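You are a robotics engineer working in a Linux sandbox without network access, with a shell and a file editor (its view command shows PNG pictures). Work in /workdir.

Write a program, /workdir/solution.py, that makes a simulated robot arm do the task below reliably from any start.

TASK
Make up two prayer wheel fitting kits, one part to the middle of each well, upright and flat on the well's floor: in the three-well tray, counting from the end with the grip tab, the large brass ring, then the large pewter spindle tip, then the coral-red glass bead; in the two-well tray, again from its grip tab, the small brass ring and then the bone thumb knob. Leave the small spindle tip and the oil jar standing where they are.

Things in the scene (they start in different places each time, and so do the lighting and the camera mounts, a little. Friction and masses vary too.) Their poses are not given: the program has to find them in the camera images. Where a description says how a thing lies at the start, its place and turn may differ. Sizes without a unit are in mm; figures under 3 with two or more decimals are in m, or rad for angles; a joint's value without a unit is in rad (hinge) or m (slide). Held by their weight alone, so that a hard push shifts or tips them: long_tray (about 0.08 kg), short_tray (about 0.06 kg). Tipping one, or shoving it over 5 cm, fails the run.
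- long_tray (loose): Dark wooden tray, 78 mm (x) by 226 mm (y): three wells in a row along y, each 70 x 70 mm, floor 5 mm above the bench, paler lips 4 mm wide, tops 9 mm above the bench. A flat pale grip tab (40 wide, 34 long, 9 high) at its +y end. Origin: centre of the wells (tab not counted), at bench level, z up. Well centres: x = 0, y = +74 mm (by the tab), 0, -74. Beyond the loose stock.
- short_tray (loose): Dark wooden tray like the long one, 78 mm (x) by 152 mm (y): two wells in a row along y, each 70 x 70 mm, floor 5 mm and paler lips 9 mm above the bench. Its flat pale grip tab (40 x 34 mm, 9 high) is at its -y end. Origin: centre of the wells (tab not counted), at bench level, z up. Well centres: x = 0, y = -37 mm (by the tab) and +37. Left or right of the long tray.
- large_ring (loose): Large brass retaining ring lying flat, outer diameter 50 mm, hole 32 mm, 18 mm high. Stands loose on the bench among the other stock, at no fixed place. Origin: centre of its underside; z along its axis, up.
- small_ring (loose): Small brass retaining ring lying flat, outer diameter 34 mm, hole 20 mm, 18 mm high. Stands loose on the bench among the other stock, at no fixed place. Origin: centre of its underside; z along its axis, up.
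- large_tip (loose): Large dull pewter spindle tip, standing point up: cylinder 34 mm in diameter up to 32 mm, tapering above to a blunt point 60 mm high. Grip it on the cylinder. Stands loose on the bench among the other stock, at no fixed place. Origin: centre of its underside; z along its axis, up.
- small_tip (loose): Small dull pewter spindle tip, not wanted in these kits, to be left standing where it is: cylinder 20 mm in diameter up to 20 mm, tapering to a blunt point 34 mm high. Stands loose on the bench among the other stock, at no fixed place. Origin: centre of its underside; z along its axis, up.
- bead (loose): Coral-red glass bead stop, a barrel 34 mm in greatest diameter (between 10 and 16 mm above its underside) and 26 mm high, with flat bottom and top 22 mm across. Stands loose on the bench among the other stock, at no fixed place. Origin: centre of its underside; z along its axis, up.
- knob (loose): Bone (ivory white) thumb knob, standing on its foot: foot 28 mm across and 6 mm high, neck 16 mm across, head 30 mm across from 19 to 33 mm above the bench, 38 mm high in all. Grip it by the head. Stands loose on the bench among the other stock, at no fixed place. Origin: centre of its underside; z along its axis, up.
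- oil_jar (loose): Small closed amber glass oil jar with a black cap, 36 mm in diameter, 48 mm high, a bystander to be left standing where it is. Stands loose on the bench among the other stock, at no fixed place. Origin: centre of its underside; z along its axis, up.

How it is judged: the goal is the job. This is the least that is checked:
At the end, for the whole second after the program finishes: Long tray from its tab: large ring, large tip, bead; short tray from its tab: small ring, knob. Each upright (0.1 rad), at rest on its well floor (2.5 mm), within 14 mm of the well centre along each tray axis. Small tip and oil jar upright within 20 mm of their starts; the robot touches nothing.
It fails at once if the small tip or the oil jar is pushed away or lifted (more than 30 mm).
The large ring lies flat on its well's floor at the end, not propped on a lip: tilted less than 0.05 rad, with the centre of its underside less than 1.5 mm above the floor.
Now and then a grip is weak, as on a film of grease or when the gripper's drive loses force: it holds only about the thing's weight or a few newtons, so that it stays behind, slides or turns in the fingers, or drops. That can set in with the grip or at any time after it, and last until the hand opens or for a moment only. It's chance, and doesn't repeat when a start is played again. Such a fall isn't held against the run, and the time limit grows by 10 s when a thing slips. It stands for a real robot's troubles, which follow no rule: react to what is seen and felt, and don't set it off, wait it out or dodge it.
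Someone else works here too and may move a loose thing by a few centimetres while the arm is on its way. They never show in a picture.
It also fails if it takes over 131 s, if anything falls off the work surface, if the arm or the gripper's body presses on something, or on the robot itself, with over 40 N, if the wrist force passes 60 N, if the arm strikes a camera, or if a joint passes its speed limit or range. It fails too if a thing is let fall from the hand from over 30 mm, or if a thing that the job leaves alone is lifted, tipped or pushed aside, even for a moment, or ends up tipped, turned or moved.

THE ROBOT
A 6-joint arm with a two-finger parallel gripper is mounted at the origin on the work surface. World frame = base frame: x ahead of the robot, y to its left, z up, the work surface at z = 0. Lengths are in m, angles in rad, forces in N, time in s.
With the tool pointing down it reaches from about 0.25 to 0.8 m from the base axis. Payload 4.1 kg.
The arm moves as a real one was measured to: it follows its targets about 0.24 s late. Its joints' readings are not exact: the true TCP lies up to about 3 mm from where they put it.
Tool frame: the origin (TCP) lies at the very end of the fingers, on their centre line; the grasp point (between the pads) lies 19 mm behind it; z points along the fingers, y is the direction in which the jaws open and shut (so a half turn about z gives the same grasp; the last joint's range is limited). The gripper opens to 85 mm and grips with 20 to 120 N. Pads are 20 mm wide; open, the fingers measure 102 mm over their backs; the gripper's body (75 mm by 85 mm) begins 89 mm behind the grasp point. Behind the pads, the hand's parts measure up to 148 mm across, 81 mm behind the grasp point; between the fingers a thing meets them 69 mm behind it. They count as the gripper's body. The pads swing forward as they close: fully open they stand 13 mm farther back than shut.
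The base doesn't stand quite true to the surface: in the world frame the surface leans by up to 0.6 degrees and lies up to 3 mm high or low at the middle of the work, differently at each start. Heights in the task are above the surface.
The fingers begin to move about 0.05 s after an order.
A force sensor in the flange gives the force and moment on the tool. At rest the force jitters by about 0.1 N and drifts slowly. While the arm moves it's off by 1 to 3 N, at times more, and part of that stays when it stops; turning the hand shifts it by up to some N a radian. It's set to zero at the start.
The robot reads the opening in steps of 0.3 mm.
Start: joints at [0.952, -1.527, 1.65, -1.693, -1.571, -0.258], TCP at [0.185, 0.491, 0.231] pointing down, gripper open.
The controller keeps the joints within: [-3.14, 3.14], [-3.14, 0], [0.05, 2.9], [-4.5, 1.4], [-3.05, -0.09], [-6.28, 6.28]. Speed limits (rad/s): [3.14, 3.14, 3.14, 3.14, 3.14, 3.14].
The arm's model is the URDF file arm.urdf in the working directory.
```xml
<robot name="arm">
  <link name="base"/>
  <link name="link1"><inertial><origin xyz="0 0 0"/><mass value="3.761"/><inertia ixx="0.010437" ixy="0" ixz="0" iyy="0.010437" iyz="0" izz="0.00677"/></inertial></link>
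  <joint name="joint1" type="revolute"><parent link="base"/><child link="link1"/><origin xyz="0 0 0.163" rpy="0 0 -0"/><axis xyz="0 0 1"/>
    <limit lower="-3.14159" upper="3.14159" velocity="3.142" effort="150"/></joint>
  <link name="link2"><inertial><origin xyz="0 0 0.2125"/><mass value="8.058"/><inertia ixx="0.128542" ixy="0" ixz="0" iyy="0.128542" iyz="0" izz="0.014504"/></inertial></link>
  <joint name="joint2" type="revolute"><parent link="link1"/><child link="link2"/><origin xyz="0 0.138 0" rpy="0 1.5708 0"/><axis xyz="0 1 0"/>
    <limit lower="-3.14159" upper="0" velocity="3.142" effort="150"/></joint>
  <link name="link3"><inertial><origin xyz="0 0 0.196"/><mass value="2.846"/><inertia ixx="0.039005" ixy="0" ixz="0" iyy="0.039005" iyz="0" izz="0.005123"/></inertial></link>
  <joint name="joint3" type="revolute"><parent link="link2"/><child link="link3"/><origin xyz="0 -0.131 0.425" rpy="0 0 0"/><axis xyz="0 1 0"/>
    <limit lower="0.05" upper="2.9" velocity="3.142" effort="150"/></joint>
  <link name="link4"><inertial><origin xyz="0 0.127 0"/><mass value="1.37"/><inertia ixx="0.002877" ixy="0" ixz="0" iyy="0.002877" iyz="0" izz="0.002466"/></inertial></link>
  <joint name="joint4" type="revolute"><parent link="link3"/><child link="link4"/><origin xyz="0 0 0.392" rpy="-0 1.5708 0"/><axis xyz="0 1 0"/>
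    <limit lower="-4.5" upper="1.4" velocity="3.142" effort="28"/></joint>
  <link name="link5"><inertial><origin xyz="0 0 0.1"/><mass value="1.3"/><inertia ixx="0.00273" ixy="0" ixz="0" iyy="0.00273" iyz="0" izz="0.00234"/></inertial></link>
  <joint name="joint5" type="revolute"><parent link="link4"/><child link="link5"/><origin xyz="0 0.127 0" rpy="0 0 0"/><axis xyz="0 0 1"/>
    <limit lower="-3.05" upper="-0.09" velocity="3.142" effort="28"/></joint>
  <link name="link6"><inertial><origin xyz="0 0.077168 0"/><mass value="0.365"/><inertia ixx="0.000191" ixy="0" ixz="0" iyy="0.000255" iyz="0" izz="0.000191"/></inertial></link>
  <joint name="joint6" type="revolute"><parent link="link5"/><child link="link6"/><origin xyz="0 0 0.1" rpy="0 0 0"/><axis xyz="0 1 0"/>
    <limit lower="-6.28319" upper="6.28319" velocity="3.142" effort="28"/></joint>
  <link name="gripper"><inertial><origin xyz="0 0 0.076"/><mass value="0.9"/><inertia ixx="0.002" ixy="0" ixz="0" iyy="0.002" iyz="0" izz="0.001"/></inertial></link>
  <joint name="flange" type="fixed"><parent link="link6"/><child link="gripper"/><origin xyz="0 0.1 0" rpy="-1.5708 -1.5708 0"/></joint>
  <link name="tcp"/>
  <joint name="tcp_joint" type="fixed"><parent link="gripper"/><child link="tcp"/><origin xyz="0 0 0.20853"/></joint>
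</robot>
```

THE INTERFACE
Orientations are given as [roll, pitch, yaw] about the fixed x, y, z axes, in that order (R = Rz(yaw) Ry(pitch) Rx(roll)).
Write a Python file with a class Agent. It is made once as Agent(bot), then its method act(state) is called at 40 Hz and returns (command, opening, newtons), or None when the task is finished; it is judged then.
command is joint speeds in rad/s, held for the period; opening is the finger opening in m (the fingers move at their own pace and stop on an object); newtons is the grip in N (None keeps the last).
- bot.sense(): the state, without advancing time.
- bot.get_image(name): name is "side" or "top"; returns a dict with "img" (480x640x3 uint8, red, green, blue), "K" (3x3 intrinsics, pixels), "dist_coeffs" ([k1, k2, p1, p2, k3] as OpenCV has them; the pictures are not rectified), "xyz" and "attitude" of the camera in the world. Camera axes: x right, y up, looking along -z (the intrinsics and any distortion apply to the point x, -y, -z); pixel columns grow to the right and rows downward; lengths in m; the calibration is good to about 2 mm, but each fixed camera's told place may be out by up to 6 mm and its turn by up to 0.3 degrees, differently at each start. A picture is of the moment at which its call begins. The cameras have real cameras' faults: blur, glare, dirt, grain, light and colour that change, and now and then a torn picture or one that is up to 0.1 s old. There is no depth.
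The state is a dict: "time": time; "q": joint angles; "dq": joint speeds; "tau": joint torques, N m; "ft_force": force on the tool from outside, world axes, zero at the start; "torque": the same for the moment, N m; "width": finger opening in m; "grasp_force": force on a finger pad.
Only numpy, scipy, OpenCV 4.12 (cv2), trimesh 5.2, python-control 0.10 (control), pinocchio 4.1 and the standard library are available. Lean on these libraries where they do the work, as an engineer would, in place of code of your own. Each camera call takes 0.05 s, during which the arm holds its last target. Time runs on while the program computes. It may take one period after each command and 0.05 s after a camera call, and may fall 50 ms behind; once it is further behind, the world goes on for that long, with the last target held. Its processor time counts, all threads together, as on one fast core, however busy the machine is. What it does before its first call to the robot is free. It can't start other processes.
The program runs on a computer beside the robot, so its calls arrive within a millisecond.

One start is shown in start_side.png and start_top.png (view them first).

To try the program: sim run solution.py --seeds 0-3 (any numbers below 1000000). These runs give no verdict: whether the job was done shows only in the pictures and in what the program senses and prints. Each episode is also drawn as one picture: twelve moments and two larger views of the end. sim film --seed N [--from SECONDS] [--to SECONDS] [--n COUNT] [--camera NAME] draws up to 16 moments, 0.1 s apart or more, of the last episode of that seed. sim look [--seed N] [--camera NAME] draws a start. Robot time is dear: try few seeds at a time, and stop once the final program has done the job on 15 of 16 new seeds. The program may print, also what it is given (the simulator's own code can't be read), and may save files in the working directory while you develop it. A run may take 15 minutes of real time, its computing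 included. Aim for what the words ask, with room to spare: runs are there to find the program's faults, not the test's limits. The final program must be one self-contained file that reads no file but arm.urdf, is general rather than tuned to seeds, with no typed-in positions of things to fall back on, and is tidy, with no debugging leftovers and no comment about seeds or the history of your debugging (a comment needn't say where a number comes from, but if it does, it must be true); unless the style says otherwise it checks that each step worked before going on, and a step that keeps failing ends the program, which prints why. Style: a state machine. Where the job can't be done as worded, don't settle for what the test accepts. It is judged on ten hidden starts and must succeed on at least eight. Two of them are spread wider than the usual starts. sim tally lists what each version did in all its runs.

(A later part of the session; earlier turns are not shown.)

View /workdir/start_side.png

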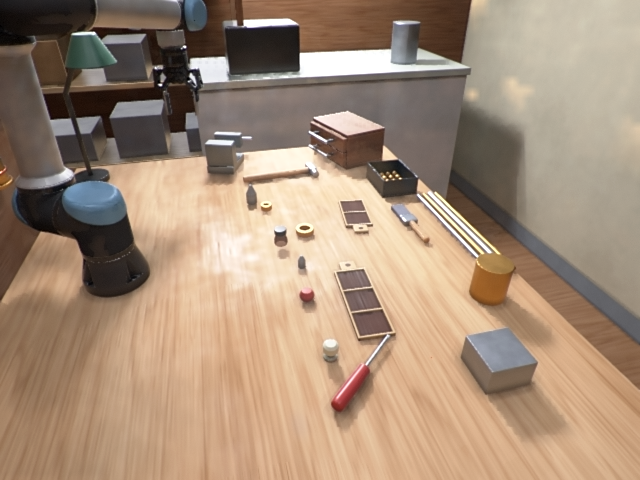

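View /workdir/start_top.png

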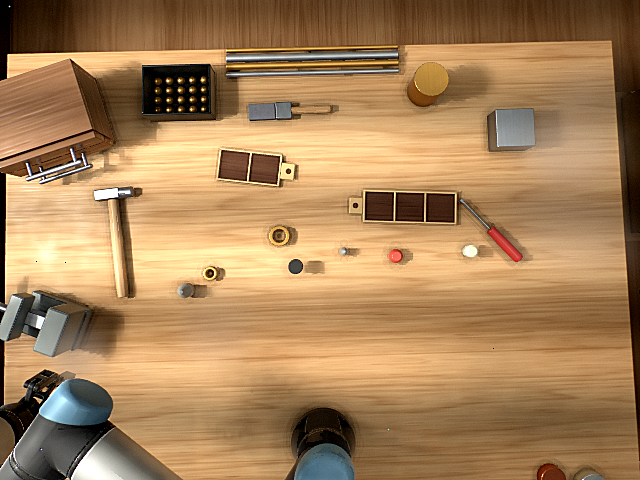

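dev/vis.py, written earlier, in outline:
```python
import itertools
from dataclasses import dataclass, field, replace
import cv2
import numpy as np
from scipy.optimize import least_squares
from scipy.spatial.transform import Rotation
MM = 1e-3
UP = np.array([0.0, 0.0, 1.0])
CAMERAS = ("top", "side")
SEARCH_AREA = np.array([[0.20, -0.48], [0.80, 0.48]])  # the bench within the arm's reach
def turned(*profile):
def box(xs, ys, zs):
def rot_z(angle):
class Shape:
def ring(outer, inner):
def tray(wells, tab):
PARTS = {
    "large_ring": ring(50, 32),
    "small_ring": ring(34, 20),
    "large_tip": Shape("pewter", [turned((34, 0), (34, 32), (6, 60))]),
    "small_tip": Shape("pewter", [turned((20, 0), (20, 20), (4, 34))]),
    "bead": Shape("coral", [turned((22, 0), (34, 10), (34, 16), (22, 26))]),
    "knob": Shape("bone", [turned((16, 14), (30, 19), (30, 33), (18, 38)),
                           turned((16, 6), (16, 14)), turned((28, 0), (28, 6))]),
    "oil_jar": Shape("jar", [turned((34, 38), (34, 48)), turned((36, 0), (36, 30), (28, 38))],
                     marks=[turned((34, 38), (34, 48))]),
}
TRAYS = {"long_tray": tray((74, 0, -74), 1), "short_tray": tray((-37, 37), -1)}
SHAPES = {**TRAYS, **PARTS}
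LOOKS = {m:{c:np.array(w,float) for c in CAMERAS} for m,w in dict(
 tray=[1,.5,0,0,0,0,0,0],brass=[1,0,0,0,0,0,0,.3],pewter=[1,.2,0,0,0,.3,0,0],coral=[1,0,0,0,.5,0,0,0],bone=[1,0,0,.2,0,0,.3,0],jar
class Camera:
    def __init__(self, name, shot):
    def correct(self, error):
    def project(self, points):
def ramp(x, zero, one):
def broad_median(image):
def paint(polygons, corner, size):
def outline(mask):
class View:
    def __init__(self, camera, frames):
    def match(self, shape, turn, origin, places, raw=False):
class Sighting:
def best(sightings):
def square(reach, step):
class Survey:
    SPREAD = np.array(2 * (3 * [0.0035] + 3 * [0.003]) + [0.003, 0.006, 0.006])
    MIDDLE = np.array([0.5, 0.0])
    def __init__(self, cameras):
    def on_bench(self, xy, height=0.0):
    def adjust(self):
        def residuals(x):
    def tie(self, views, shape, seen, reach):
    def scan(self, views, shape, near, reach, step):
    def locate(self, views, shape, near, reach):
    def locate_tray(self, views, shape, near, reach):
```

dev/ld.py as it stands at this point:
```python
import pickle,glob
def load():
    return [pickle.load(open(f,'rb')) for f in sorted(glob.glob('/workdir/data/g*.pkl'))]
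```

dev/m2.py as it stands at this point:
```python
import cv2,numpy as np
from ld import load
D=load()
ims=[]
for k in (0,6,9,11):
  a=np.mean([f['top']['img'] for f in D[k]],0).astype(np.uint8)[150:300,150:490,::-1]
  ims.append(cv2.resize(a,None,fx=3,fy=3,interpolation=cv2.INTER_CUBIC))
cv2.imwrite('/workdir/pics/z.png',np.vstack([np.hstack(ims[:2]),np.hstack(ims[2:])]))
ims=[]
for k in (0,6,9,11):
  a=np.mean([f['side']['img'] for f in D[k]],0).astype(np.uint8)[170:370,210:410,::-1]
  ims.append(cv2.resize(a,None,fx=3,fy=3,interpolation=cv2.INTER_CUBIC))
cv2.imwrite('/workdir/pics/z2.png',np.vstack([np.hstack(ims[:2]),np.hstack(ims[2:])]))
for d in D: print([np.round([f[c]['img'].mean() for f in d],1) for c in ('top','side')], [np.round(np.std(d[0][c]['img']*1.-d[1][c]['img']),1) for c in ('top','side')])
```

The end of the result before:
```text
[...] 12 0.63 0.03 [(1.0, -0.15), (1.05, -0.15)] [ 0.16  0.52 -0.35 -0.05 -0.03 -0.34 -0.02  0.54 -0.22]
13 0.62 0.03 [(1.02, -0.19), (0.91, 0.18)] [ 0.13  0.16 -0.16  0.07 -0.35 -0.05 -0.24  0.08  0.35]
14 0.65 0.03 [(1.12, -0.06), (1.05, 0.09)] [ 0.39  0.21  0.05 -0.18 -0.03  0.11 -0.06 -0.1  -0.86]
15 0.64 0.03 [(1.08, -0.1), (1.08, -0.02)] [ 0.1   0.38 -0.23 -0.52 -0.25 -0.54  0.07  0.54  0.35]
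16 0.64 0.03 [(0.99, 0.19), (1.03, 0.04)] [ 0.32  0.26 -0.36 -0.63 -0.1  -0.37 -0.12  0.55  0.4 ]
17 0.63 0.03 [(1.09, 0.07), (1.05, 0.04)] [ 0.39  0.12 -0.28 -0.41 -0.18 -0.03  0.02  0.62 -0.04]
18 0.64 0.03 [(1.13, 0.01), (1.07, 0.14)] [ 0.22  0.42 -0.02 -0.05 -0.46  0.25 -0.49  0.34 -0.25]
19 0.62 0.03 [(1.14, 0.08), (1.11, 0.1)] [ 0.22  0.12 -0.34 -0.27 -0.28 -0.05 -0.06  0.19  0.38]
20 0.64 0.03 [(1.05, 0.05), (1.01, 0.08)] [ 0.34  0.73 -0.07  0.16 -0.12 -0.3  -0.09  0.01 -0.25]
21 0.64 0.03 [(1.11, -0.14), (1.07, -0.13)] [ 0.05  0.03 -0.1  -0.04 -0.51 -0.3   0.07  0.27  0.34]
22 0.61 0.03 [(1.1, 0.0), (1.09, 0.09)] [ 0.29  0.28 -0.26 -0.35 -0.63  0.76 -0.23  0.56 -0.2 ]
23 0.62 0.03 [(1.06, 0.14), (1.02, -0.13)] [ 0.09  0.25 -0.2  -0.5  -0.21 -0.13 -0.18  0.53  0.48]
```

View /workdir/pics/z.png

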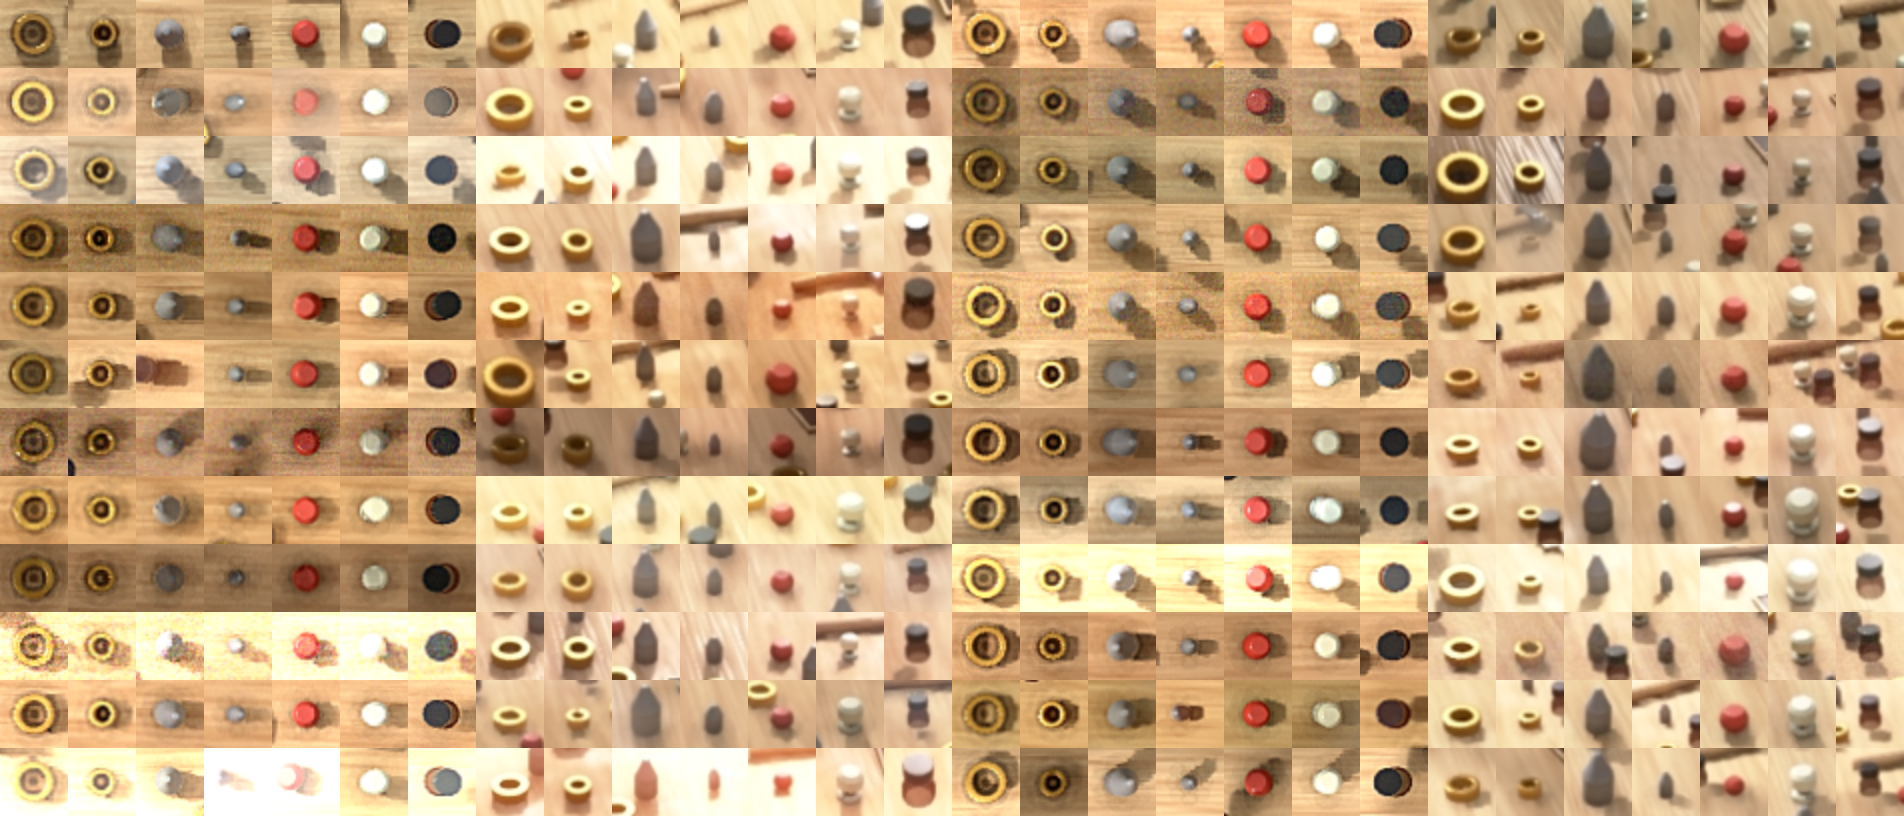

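```bash
cd /workdir; cat > dev/fit.py <<'E'
import os; os.environ['OPENBLAS_NUM_THREADS']='1'
import sys,glob
from vis import *
from ld import load
import pickle
from scipy.optimize import minimize
from multiprocessing import Pool
np.set_printoptions(precision=2,suppress=True,linewidth=200)
D=load()[:24]; lab=pickle.load(open('/workdir/data/lab.pk','rb'))
DATA=[({c:(d[0][c],[f[c]['img'] for f in d]) for c in CAMERAS},)+l for d,l in zip(D,lab)]
if os.path.exists('/workdir/data/extra.pk'): DATA+=pickle.load(open('/workdir/data/extra.pk','rb'))
def aug(frames,rng):
    a=np.mean(frames,0)
    yy,xx=np.mgrid[:480,:640]
    a=a*rng.uniform(.6,1.35)*rng.uniform(.9,1.1,3)
    for _ in range(2):
        m=np.exp(-((xx-rng.uniform(150,500))**2+(yy-rng.uniform(180,330))**2)/2/rng.uniform(25,90)**2)[...,None]*rng.uniform(0,.6)
        a=a*(1-m)+m*rng.uniform(100,300)*rng.uniform(.9,1.1,3)
    a=cv2.GaussianBlur(a,(0,0),rng.uniform(.2,1))+rng.normal(0,rng.uniform(0,5),a.shape)
    return [np.clip(a,0,255)]
def feats(job):
    k,a=job; sh,err,L=DATA[k]; rng=np.random.default_rng(k*10+a)
    cams=[Camera(c,sh[c][0]) for c in CAMERAS]; S=Survey(cams); S.errors=err
    for i,c in enumerate(cams): c.correct(err[6*i:6*i+6])
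    V=[View(c,aug(sh[c.name][1],rng) if a else sh[c.name][1]) for c in cams]
    out={}
    for n,s in PARTS.items():
        p=L[n][0]; F=[];P=[]
        for x in (.28,.43,.58,.73):
            for y in np.arange(-.375,.4,.15):
                o=S.on_bench([x,y]); pl=S.on_bench(o[:2]+square(.075,.003)); P.append(pl)
                F.append(np.hstack([v.match(s,np.eye(3),o,pl,True) for v in V]))
        F=np.vstack(F);P=np.vstack(P)
        F=F[np.linalg.norm((P-p)[:,:2],axis=1)>.008]
        e=F[:,0]+F[:,8]+.5*np.abs(F[:,1:8]).max(1)+.5*np.abs(F[:,9:]).max(1)
        i=np.argsort(-e); F=F[np.r_[i[:2500],i[2500::60]]]
        pos=np.hstack([v.match(s,np.eye(3),p,p[None],True) for v in V])[0]
        out[n]=(pos,F)
    return k,a,out
with Pool(4) as p: R=p.map(feats,[(k,a) for k in range(len(DATA)) for a in range(3)])
def fit(R,names,ci):
    sl=slice(8*ci,8*ci+8)
    X=np.array([r[2][n][0][sl] for r in R for n in names],float); N=np.vstack([r[2][n][1][:,sl] for r in R for n in names]).astype(float)
    lam=np.r_[.002,7*[.02]]
    def f(w):
        a=X@w[:8]+w[8]; b=N@w[:8]+w[8]
        sa=1/(1+np.exp(a)); sb=1/(1+np.exp(-b)); n=len(X)
        return (3*np.logaddexp(0,-a).sum()+np.logaddexp(0,b).sum())/n+.5*(lam*w[:8]**2).sum(), np.r_[(-3*sa@X+sb@N)/n+lam*w[:8],(-3*sa.sum()+sb.sum())/n]
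    w=minimize(f,np.zeros(9),jac=True,method='L-BFGS-B').x[:8]
    return w/np.median(X@w)
MATS={}
for n,s in PARTS.items(): MATS.setdefault(s.material,[]).append(n)
def ev(R,m,w):
    for n in MATS[m]:
        for nm,ww in (('both',w),('side',w*(np.arange(16)>7))):
            pos=np.array([r[2][n][0]@ww for r in R]); neg=np.array([(r[2][n][1]@ww).max() for r in R]); cl=np.array([r[1]==0 for r in R])
            print(f'{n:10s} {nm} pos min {pos[cl].min():.2f}/{pos.min():.2f} neg med {np.median(neg):.2f} max {neg.max():.2f} margin',np.sort((pos-neg)[cl])[:3],np.sort(pos-neg)[:4])
W={}
for m,names in MATS.items():
    tr=[r for r in R if r[0]%2==0]; te=[r for r in R if r[0]%2]
    w=np.r_[fit(tr,names,0),fit(tr,names,1)]; ev(te,m,w)
    W[m]=[fit(R,names,0),fit(R,names,1)]
txt=''
for m,(a,b) in W.items():
    f=lambda w:'['+', '.join(f'{x+0:5.2f}' for x in np.round(w,2))+']'
    txt+=f'    {chr(34)+m+chr(34)+":":9s} {{"top":  {f(a)},\n{"":15s}"side": {f(b)}}},\n'
print(txt); open('/workdir/data/looks.txt','w').write(txt)
E
time python3 dev/fit.py
```

```text
large_ring both pos min 2.06/1.46 neg med 1.35 max 1.75 margin [0.48 0.68 0.72] [0.43 0.44 0.47 0.48]
large_ring side pos min 0.99/0.64 neg med 0.87 max 1.08 margin [0.12 0.17 0.18] [0.07 0.1  0.1  0.12]
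small_ring both pos min 1.18/0.82 neg med 1.37 max 1.64 margin [-0.4   0.17  0.51] [-0.53 -0.45 -0.4  -0.03]
small_ring side pos min 0.35/0.15 neg med 0.92 max 1.13 margin [-0.68 -0.16 -0.06] [-0.79 -0.75 -0.68 -0.29]
large_tip  both pos min 1.19/1.18 neg med 1.67 max 1.89 margin [-0.13 -0.1  -0.05] [-0.27 -0.23 -0.23 -0.19]
large_tip  side pos min 0.78/0.77 neg med 0.92 max 1.08 margin [-0.01  0.    0.  ] [-0.05 -0.03 -0.02 -0.01]
small_tip  both pos min 1.27/1.26 neg med 1.17 max 1.37 margin [0.02 0.26 0.71] [0.02 0.04 0.09 0.2 ]
small_tip  side pos min 0.83/0.74 neg med 0.88 max 1.07 margin [-0.13 -0.09 -0.05] [-0.17 -0.13 -0.12 -0.09]
bead       both pos min 1.37/1.25 neg med 1.20 max 1.38 margin [0.03 0.52 0.56] [-0.09  0.03  0.05  0.09]
bead       side pos min 0.77/0.55 neg med 0.82 max 1.00 margin [-0.    0.01  0.09] [-0.07 -0.05 -0.05 -0.02]
knob       both pos min 1.31/0.96 neg med 1.50 max 2.07 margin [-0.5  -0.24 -0.12] [-0.78 -0.5  -0.43 -0.36]
knob       side pos min 0.50/0.10 neg med 1.16 max 1.45 margin [-0.74 -0.59 -0.47] [-1.01 -0.89 -0.74 -0.71]
oil_jar    both pos min 1.77/1.41 neg med 1.30 max 1.58 margin [0.32 0.51 0.54] [0.32 0.36 0.36 0.36]
oil_jar    side pos min 0.80/0.69 neg med 0.88 max 1.06 margin [-0.1  -0.07 -0.01] [-0.1  -0.08 -0.08 -0.07]
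    "brass":  {"top":  [ 1.31, -0.15, -0.11, -0.07, -0.22, -0.14, -0.12,  0.53],
               "side": [ 1.55,  0.09, -0.22,  0.25, -0.17, -0.04,  0.25,  0.47]},
    "pewter": {"top":  [ 1.33, -0.17, -0.38, -0.36, -0.11,  0.51,  0.48,  0.03],
               "side": [ 1.83,  0.06, -0.12, -0.04, -0.25,  0.13,  0.00, -0.14]},
    "coral":  {"top":  [ 0.98, -0.07, -0.16, -0.05,  0.40, -0.12, -0.10, -0.02],
               "side": [ 1.45, -0.15, -0.07,  0.02,  0.34, -0.01,  0.02, -0.30]},
    "bone":   {"top":  [ 0.88, -0.05, -0.08,  0.30, -0.12,  0.04,  0.35, -0.08],
               "side": [ 2.69,  0.20, -0.73, -0.11, -0.79,  0.20,  1.22,  0.02]},
    "jar":    {"top":  [ 0.93,  0.27,  0.06, -0.01, -0.09,  0.28, -0.04, -0.03],
               "side": [ 1.81,  0.30,  0.01, -0.02, -0.12,  0.14,  0.06, -0.16]},


real	0m20.767s
user	1m6.410s
sys	0m0.577s
```

```bash
cd /workdir; cat > dev/setlooks.py <<'E'
import re,sys
f=sys.argv[1]
s=open(f).read()
t=open('/workdir/data/looks.txt').read()
s=re.sub(r'#LOOKS.*?#END',lambda m:'#LOOKS\nLOOKS = {\n'+t+'''    "tray": dict.fromkeys(CAMERAS, [0.9, 0.45, 0, 0, 0, 0, 0, 0]),
    "steel": dict.fromkeys(CAMERAS, [1.5, 0, 0, 0, 0, 0, 0, 0]),
}
#END''',s,flags=re.S)
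open(f,'w').write(s)
E
python3 dev/setlooks.py dev/vis.py
cat > dev/t4.py <<'E'
from vis import *
from ld import load
import pickle
D=load()[:24]; lab=pickle.load(open('/workdir/data/lab.pk','rb')); bad=[]
for k,(d,(err,L)) in enumerate(zip(D,lab)):
    cams=[Camera(c,d[0][c]) for c in CAMERAS]; S=Survey(cams); S.errors=err
    for i,c in enumerate(cams): c.correct(err[6*i:6*i+6])
    V=[View(c,[f[c.name]['img'] for f in d]) for c in cams]
    for n,s in PARTS.items():
        F=[];P=[]
        for x in (.28,.43,.58,.73):
            for y in np.arange(-.375,.4,.15):
                o=S.on_bench([x,y]); pl=S.on_bench(o[:2]+square(.075,.003)); P.append(pl)
                F.append(sum(v.match(s,np.eye(3),o,pl) for v in V))
        F=np.hstack(F);P=np.vstack(P)
        pos=F[np.linalg.norm(P-L[n][0],axis=1)<.008].max()
        for m in PARTS: F[np.linalg.norm(P-L[m][0],axis=1)<.035]=0
        i=F.argmax(); bad.append((pos-F[i],k,n,pos,P[i],[cv2.resize(cv2.getRectSubPix(d[0][c.name]['img'],(40,40),tuple(c.project(p+[0,0,.02])[0])),(100,100))[...,::-1] for p in (P[i],L[n][0]) for c in cams]))
bad.sort(key=lambda b:b[0])
for b in bad[:16]: print(round(b[0],2),b[1],b[2],round(b[3],2),b[4].round(2))
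cv2.imwrite('/workdir/pics/z.png',np.hstack([np.vstack(b[5]) for b in bad[:16]]))
E
python3 dev/t4.py
```

View /workdir/pics/z.png

```text
-0.38 4 knob 0.82 [0.78 0.02 0.  ]
-0.06 9 knob 1.38 [ 0.62  0.44 -0.  ]
-0.02 14 knob 1.64 [ 0.62  0.45 -0.  ]
0.1 3 knob 1.52 [0.61 0.41 0.  ]
0.21 11 knob 1.46 [ 0.38 -0.39 -0.  ]
0.22 5 large_tip 1.21 [ 0.49  0.41 -0.  ]
0.27 3 small_tip 1.44 [0.61 0.38 0.  ]
0.29 15 small_ring 1.13 [ 0.68  0.1  -0.  ]
0.35 11 small_tip 1.26 [0.58 0.41 0.  ]
0.38 22 small_tip 1.3 [ 0.53 -0.06  0.  ]
0.43 9 large_tip 1.52 [ 0.56 -0.19 -0.  ]
0.56 13 knob 2.01 [0.6  0.43 0.  ]
0.63 11 large_tip 1.5 [0.49 0.03 0.  ]
0.63 18 knob 2.6 [0.62 0.45 0.  ]
0.65 20 large_tip 1.84 [0.6  0.13 0.  ]
0.65 0 knob 2.63 [ 0.76  0.41 -0.  ]
```

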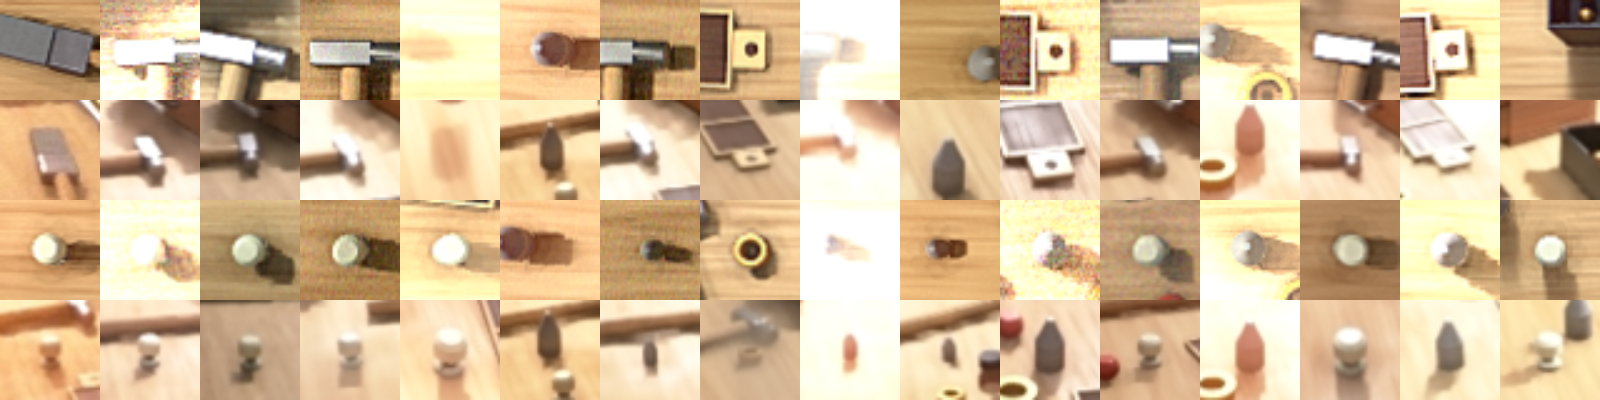

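```bash
cd /workdir; cat > dev/relab.py <<'E'
from vis import *
from ld import load
import pickle
D=load()[:24]; lab=pickle.load(open('/workdir/data/lab.pk','rb')); res=[]
for k,(d,(err,L)) in enumerate(zip(D,lab)):
    cams=[Camera(c,d[0][c]) for c in CAMERAS]; S=Survey(cams); S.errors=err
    for i,c in enumerate(cams): c.correct(err[6*i:6*i+6])
    V=[View(c,[f[c.name]['img'] for f in d]) for c in cams]
    R={n:S.locate(V,PARTS[n],Sighting(0,L[n][0]),.04 if (k,n) in((5,'large_tip'),(22,'small_tip'),(4,'knob')) else .02) for n in PARTS}
    for n in R:
        e=np.linalg.norm(R[n].place-L[n][0])
        if e>.003: print(k,n,round(e*1e3),R[n].score)
    for n in TRAYS: R[n]=Sighting(0,*L[n])
    for n,s in R.items(): S.tie(V,SHAPES[n],s,.008)
    S.adjust()
    res.append((S.errors,{n:(S.locate(V,SHAPES[n],replace(s,place=S.on_bench(s.place)),.006).place,s.yaw) for n,s in R.items()}))
pickle.dump(res,open('/workdir/data/lab.pk','wb'))
E
python3 dev/relab.py
python3 - <<'E'
s=open('dev/fit.py').read()
s=s.replace("return w/np.median(X@w)","return w,np.median(X@w)\ndef fit2(R,names):\n    (a,sa),(b,sb)=fit(R,names,0),fit(R,names,1); a=a*sa;b=b*sb\n    return [a*2/(sa*sa+sb*sb),b*2/(sa*sa+sb*sb)]")
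s=s.replace("np.r_[fit(tr,names,0),fit(tr,names,1)]","np.hstack(fit2(tr,names))").replace("[fit(R,names,0),fit(R,names,1)]","fit2(R,names)")
s=s.replace("for nm,ww in (('both',w),('side',w*(np.arange(16)>7))):","for nm,ww in (('both',w),):")
open('dev/fit.py','w').write(s)
E
python3 dev/fit.py; python3 dev/setlooks.py dev/vis.py; python3 dev/t4.py
```

View /workdir/pics/z.png

```text
22 small_tip 14 1.6043825149536133
large_ring both pos min 2.01/1.40 neg med 1.26 max 1.60 margin [0.77 0.82 0.86] [0.51 0.57 0.58 0.59]
small_ring both pos min 1.33/0.98 neg med 1.31 max 1.52 margin [-0.19  0.27  0.6 ] [-0.26 -0.19 -0.15  0.06]
large_tip  both pos min 1.24/1.23 neg med 1.55 max 1.80 margin [-0.01  0.02  0.11] [-0.1  -0.09 -0.08 -0.04]
small_tip  both pos min 1.47/1.37 neg med 1.15 max 1.43 margin [0.09 0.27 0.79] [0.05 0.09 0.13 0.16]
bead       both pos min 1.22/1.07 neg med 1.14 max 1.30 margin [-0.08  0.49  0.68] [-0.14 -0.08 -0.04  0.14]
knob       both pos min 0.95/0.81 neg med 1.25 max 1.60 margin [-0.06  0.23  0.24] [-0.2  -0.11 -0.06  0.13]
oil_jar    both pos min 1.78/1.38 neg med 1.20 max 1.49 margin [0.41 0.57 0.59] [0.37 0.41 0.44 0.44]
    "brass":  {"top":  [ 1.70, -0.24, -0.16, -0.10, -0.28, -0.17, -0.16,  0.63],
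               "side": [ 1.08,  0.07, -0.15,  0.18, -0.12, -0.03,  0.18,  0.32]},
    "pewter": {"top":  [ 0.93, -0.15, -0.27, -0.25, -0.08,  0.38,  0.34,  0.00],
               "side": [ 2.32,  0.07, -0.14, -0.06, -0.32,  0.16,  0.00, -0.17]},
    "coral":  {"top":  [ 1.15, -0.09, -0.19, -0.06,  0.47, -0.14, -0.12, -0.03],
               "side": [ 1.21, -0.13, -0.04,  0.02,  0.28, -0.01,  0.02, -0.25]},
    "bone":   {"top":  [ 1.55, -0.07, -0.15,  0.55, -0.22,  0.07,  0.64, -0.14],
               "side": [ 0.67,  0.05, -0.18, -0.03, -0.20,  0.05,  0.30,  0.01]},
    "jar":    {"top":  [ 1.16,  0.34,  0.07, -0.02, -0.11,  0.36, -0.06, -0.04],
               "side": [ 1.35,  0.21,  0.01,  0.00, -0.08,  0.10,  0.04, -0.11]},

0.05 9 knob 0.95 [ 0.56 -0.19 -0.  ]
0.32 5 large_tip 1.28 [ 0.49  0.41 -0.  ]
0.38 15 small_ring 1.26 [ 0.68  0.1  -0.  ]
0.42 3 small_tip 1.49 [0.61 0.38 0.  ]
0.51 4 knob 1.42 [ 0.62 -0.29 -0.  ]
0.51 3 knob 1.72 [0.61 0.43 0.  ]
0.57 11 small_tip 1.47 [ 0.38 -0.38 -0.  ]
0.59 11 large_tip 1.57 [0.49 0.03 0.  ]
0.61 11 bead 1.27 [ 0.59 -0.32  0.  ]
0.63 1 bead 1.81 [ 0.47 -0.44 -0.  ]
0.64 22 small_tip 1.81 [ 0.53 -0.06  0.  ]
0.64 20 small_tip 1.79 [0.46 0.21 0.  ]
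0.66 13 knob 1.92 [0.6  0.45 0.  ]
0.7 9 large_tip 1.65 [ 0.56 -0.19 -0.  ]
0.76 7 small_tip 1.93 [0.52 0.39 0.  ]
0.79 16 small_ring 1.61 [ 0.66 -0.22  0.  ]
```

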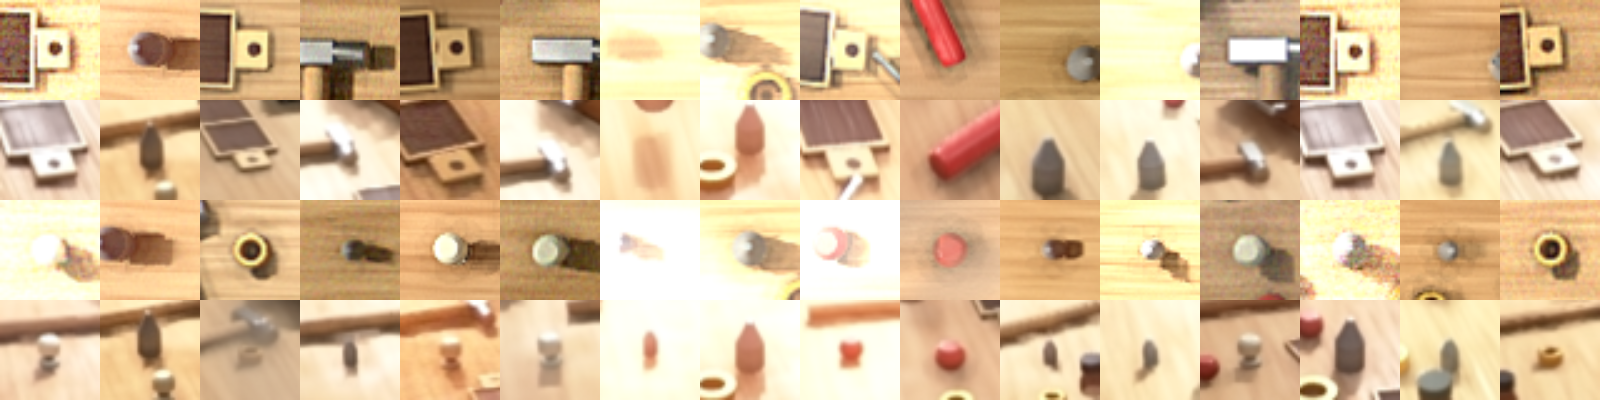

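```bash
cd /workdir; cat > dev/t5.py <<'E'
from vis import *
from ld import load
import pickle
np.set_printoptions(precision=2,suppress=True,linewidth=200)
D=load()[:24]; lab=pickle.load(open('/workdir/data/lab.pk','rb')); out=[]
for k,n in ((5,'large_tip'),(0,'large_tip'),(16,'large_tip'),(16,'knob'),(20,'knob'),(16,'small_tip'),(0,'oil_jar'),(0,'bead'),(7,'large_ring')):
    d=D[k]; err,L=lab[k]
    cams=[Camera(c,d[0][c]) for c in CAMERAS]; S=Survey(cams); S.errors=err
    for i,c in enumerate(cams): c.correct(err[6*i:6*i+6])
    V=[View(c,[f[c.name]['img'] for f in d]) for c in cams]
    p=L[n][0]
    if k==5:
      for dy in np.arange(-.006,.05,.004):
        q=p+[0,dy,0]; print(q.round(3),[v.match(PARTS[n],np.eye(3),q,q[None],True)[0] for v in V])
    col=[]
    for c in cams:
        u=c.project(p+[0,0,.02])[0].round().astype(int)-20
        a=cv2.resize(np.mean([f[c.name]['img'] for f in d],0)[u[1]:u[1]+40,u[0]:u[0]+40,::-1].astype(np.uint8),None,fx=5,fy=5,interpolation=cv2.INTER_CUBIC)
        for s in PARTS[n].solids: cv2.polylines(a,[cv2.convexHull(((c.project(s+p)-u+.5)*5).astype(np.int32))],True,(0,255,0))
        col.append(a)
    out.append(np.vstack(col))
cv2.imwrite('/workdir/pics/z.png',np.hstack(out))
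E
python3 dev/t5.py
```

View /workdir/pics/z.png

```text
[ 0.49  0.37 -0.  ] [array([ 0.34,  0.53,  0.08, -0.01,  0.19, -0.  , -0.  ,  0.24], dtype=float32), array([ 0.42,  0.58,  0.2 , -0.19,  0.05, -0.02, -0.23,  0.1 ], dtype=float32)]
[ 0.49  0.37 -0.  ] [array([ 0.44,  0.58,  0.16, -0.  ,  0.26, -0.  , -0.  ,  0.27], dtype=float32), array([ 0.45,  0.6 ,  0.22, -0.17,  0.05, -0.02, -0.21,  0.1 ], dtype=float32)]
[ 0.49  0.38 -0.  ] [array([ 0.4 ,  0.55,  0.2 , -0.  ,  0.27, -0.  , -0.  ,  0.26], dtype=float32), array([ 0.46,  0.61,  0.24, -0.15,  0.05, -0.02, -0.19,  0.09], dtype=float32)]
[ 0.49  0.38 -0.  ] [array([ 0.29,  0.47,  0.21, -0.  ,  0.25, -0.  , -0.  ,  0.21], dtype=float32), array([ 0.45,  0.61,  0.25, -0.13,  0.04, -0.02, -0.16,  0.09], dtype=float32)]
[ 0.49  0.39 -0.  ] [array([ 0.21,  0.41,  0.21, -0.  ,  0.23, -0.  , -0.  ,  0.17], dtype=float32), array([ 0.42,  0.58,  0.26, -0.12,  0.04, -0.02, -0.14,  0.07], dtype=float32)]
[ 0.49  0.39 -0.  ] [array([ 0.19,  0.37,  0.22, -0.  ,  0.21, -0.  , -0.  ,  0.12], dtype=float32), array([ 0.38,  0.56,  0.26, -0.11,  0.03, -0.02, -0.13,  0.05], dtype=float32)]
[ 0.49  0.39 -0.  ] [array([ 0.2 ,  0.35,  0.23, -0.  ,  0.2 , -0.02, -0.  ,  0.08], dtype=float32), array([ 0.33,  0.53,  0.27, -0.1 ,  0.02, -0.01, -0.11,  0.03], dtype=float32)]
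[ 0.49  0.4  -0.  ] [array([ 0.21,  0.37,  0.26, -0.  ,  0.21, -0.09, -0.01,  0.04], dtype=float32), array([ 0.29,  0.49,  0.27, -0.1 ,  0.01, -0.01, -0.11,  0.  ], dtype=float32)]
[ 0.49  0.4  -0.  ] [array([ 0.24,  0.43,  0.26, -0.01,  0.21, -0.1 , -0.05,  0.01], dtype=float32), array([ 0.24,  0.45,  0.26, -0.09,  0.  , -0.01, -0.1 , -0.02], dtype=float32)]
[ 0.49  0.41 -0.  ] [array([ 0.22,  0.45,  0.23, -0.03,  0.17, -0.01, -0.09, -0.02], dtype=float32), array([ 0.19,  0.42,  0.24, -0.09, -0.  , -0.01, -0.09, -0.04], dtype=float32)]
[ 0.49  0.41 -0.  ] [array([ 0.2 ,  0.4 ,  0.18, -0.01,  0.12,  0.05, -0.02, -0.06], dtype=float32), array([ 0.15,  0.39,  0.22, -0.1 , -0.01, -0.01, -0.1 , -0.05], dtype=float32)]
[ 0.49  0.41 -0.  ] [array([ 0.18,  0.32,  0.12,  0.02,  0.07,  0.09,  0.05, -0.07], dtype=float32), array([ 0.12,  0.37,  0.2 , -0.1 , -0.01, -0.01, -0.1 , -0.06], dtype=float32)]
[ 0.49  0.42 -0.  ] [array([ 0.15,  0.25,  0.08,  0.02,  0.04,  0.1 ,  0.08, -0.04], dtype=float32), array([ 0.08,  0.34,  0.17, -0.11, -0.01, -0.01, -0.11, -0.06], dtype=float32)]
[ 0.49  0.42 -0.  ] [array([ 0.11,  0.18,  0.07,  0.02,  0.04,  0.09,  0.09, -0.01], dtype=float32), array([ 0.04,  0.32,  0.14, -0.13, -0.01, -0.01, -0.12, -0.06], dtype=float32)]
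```

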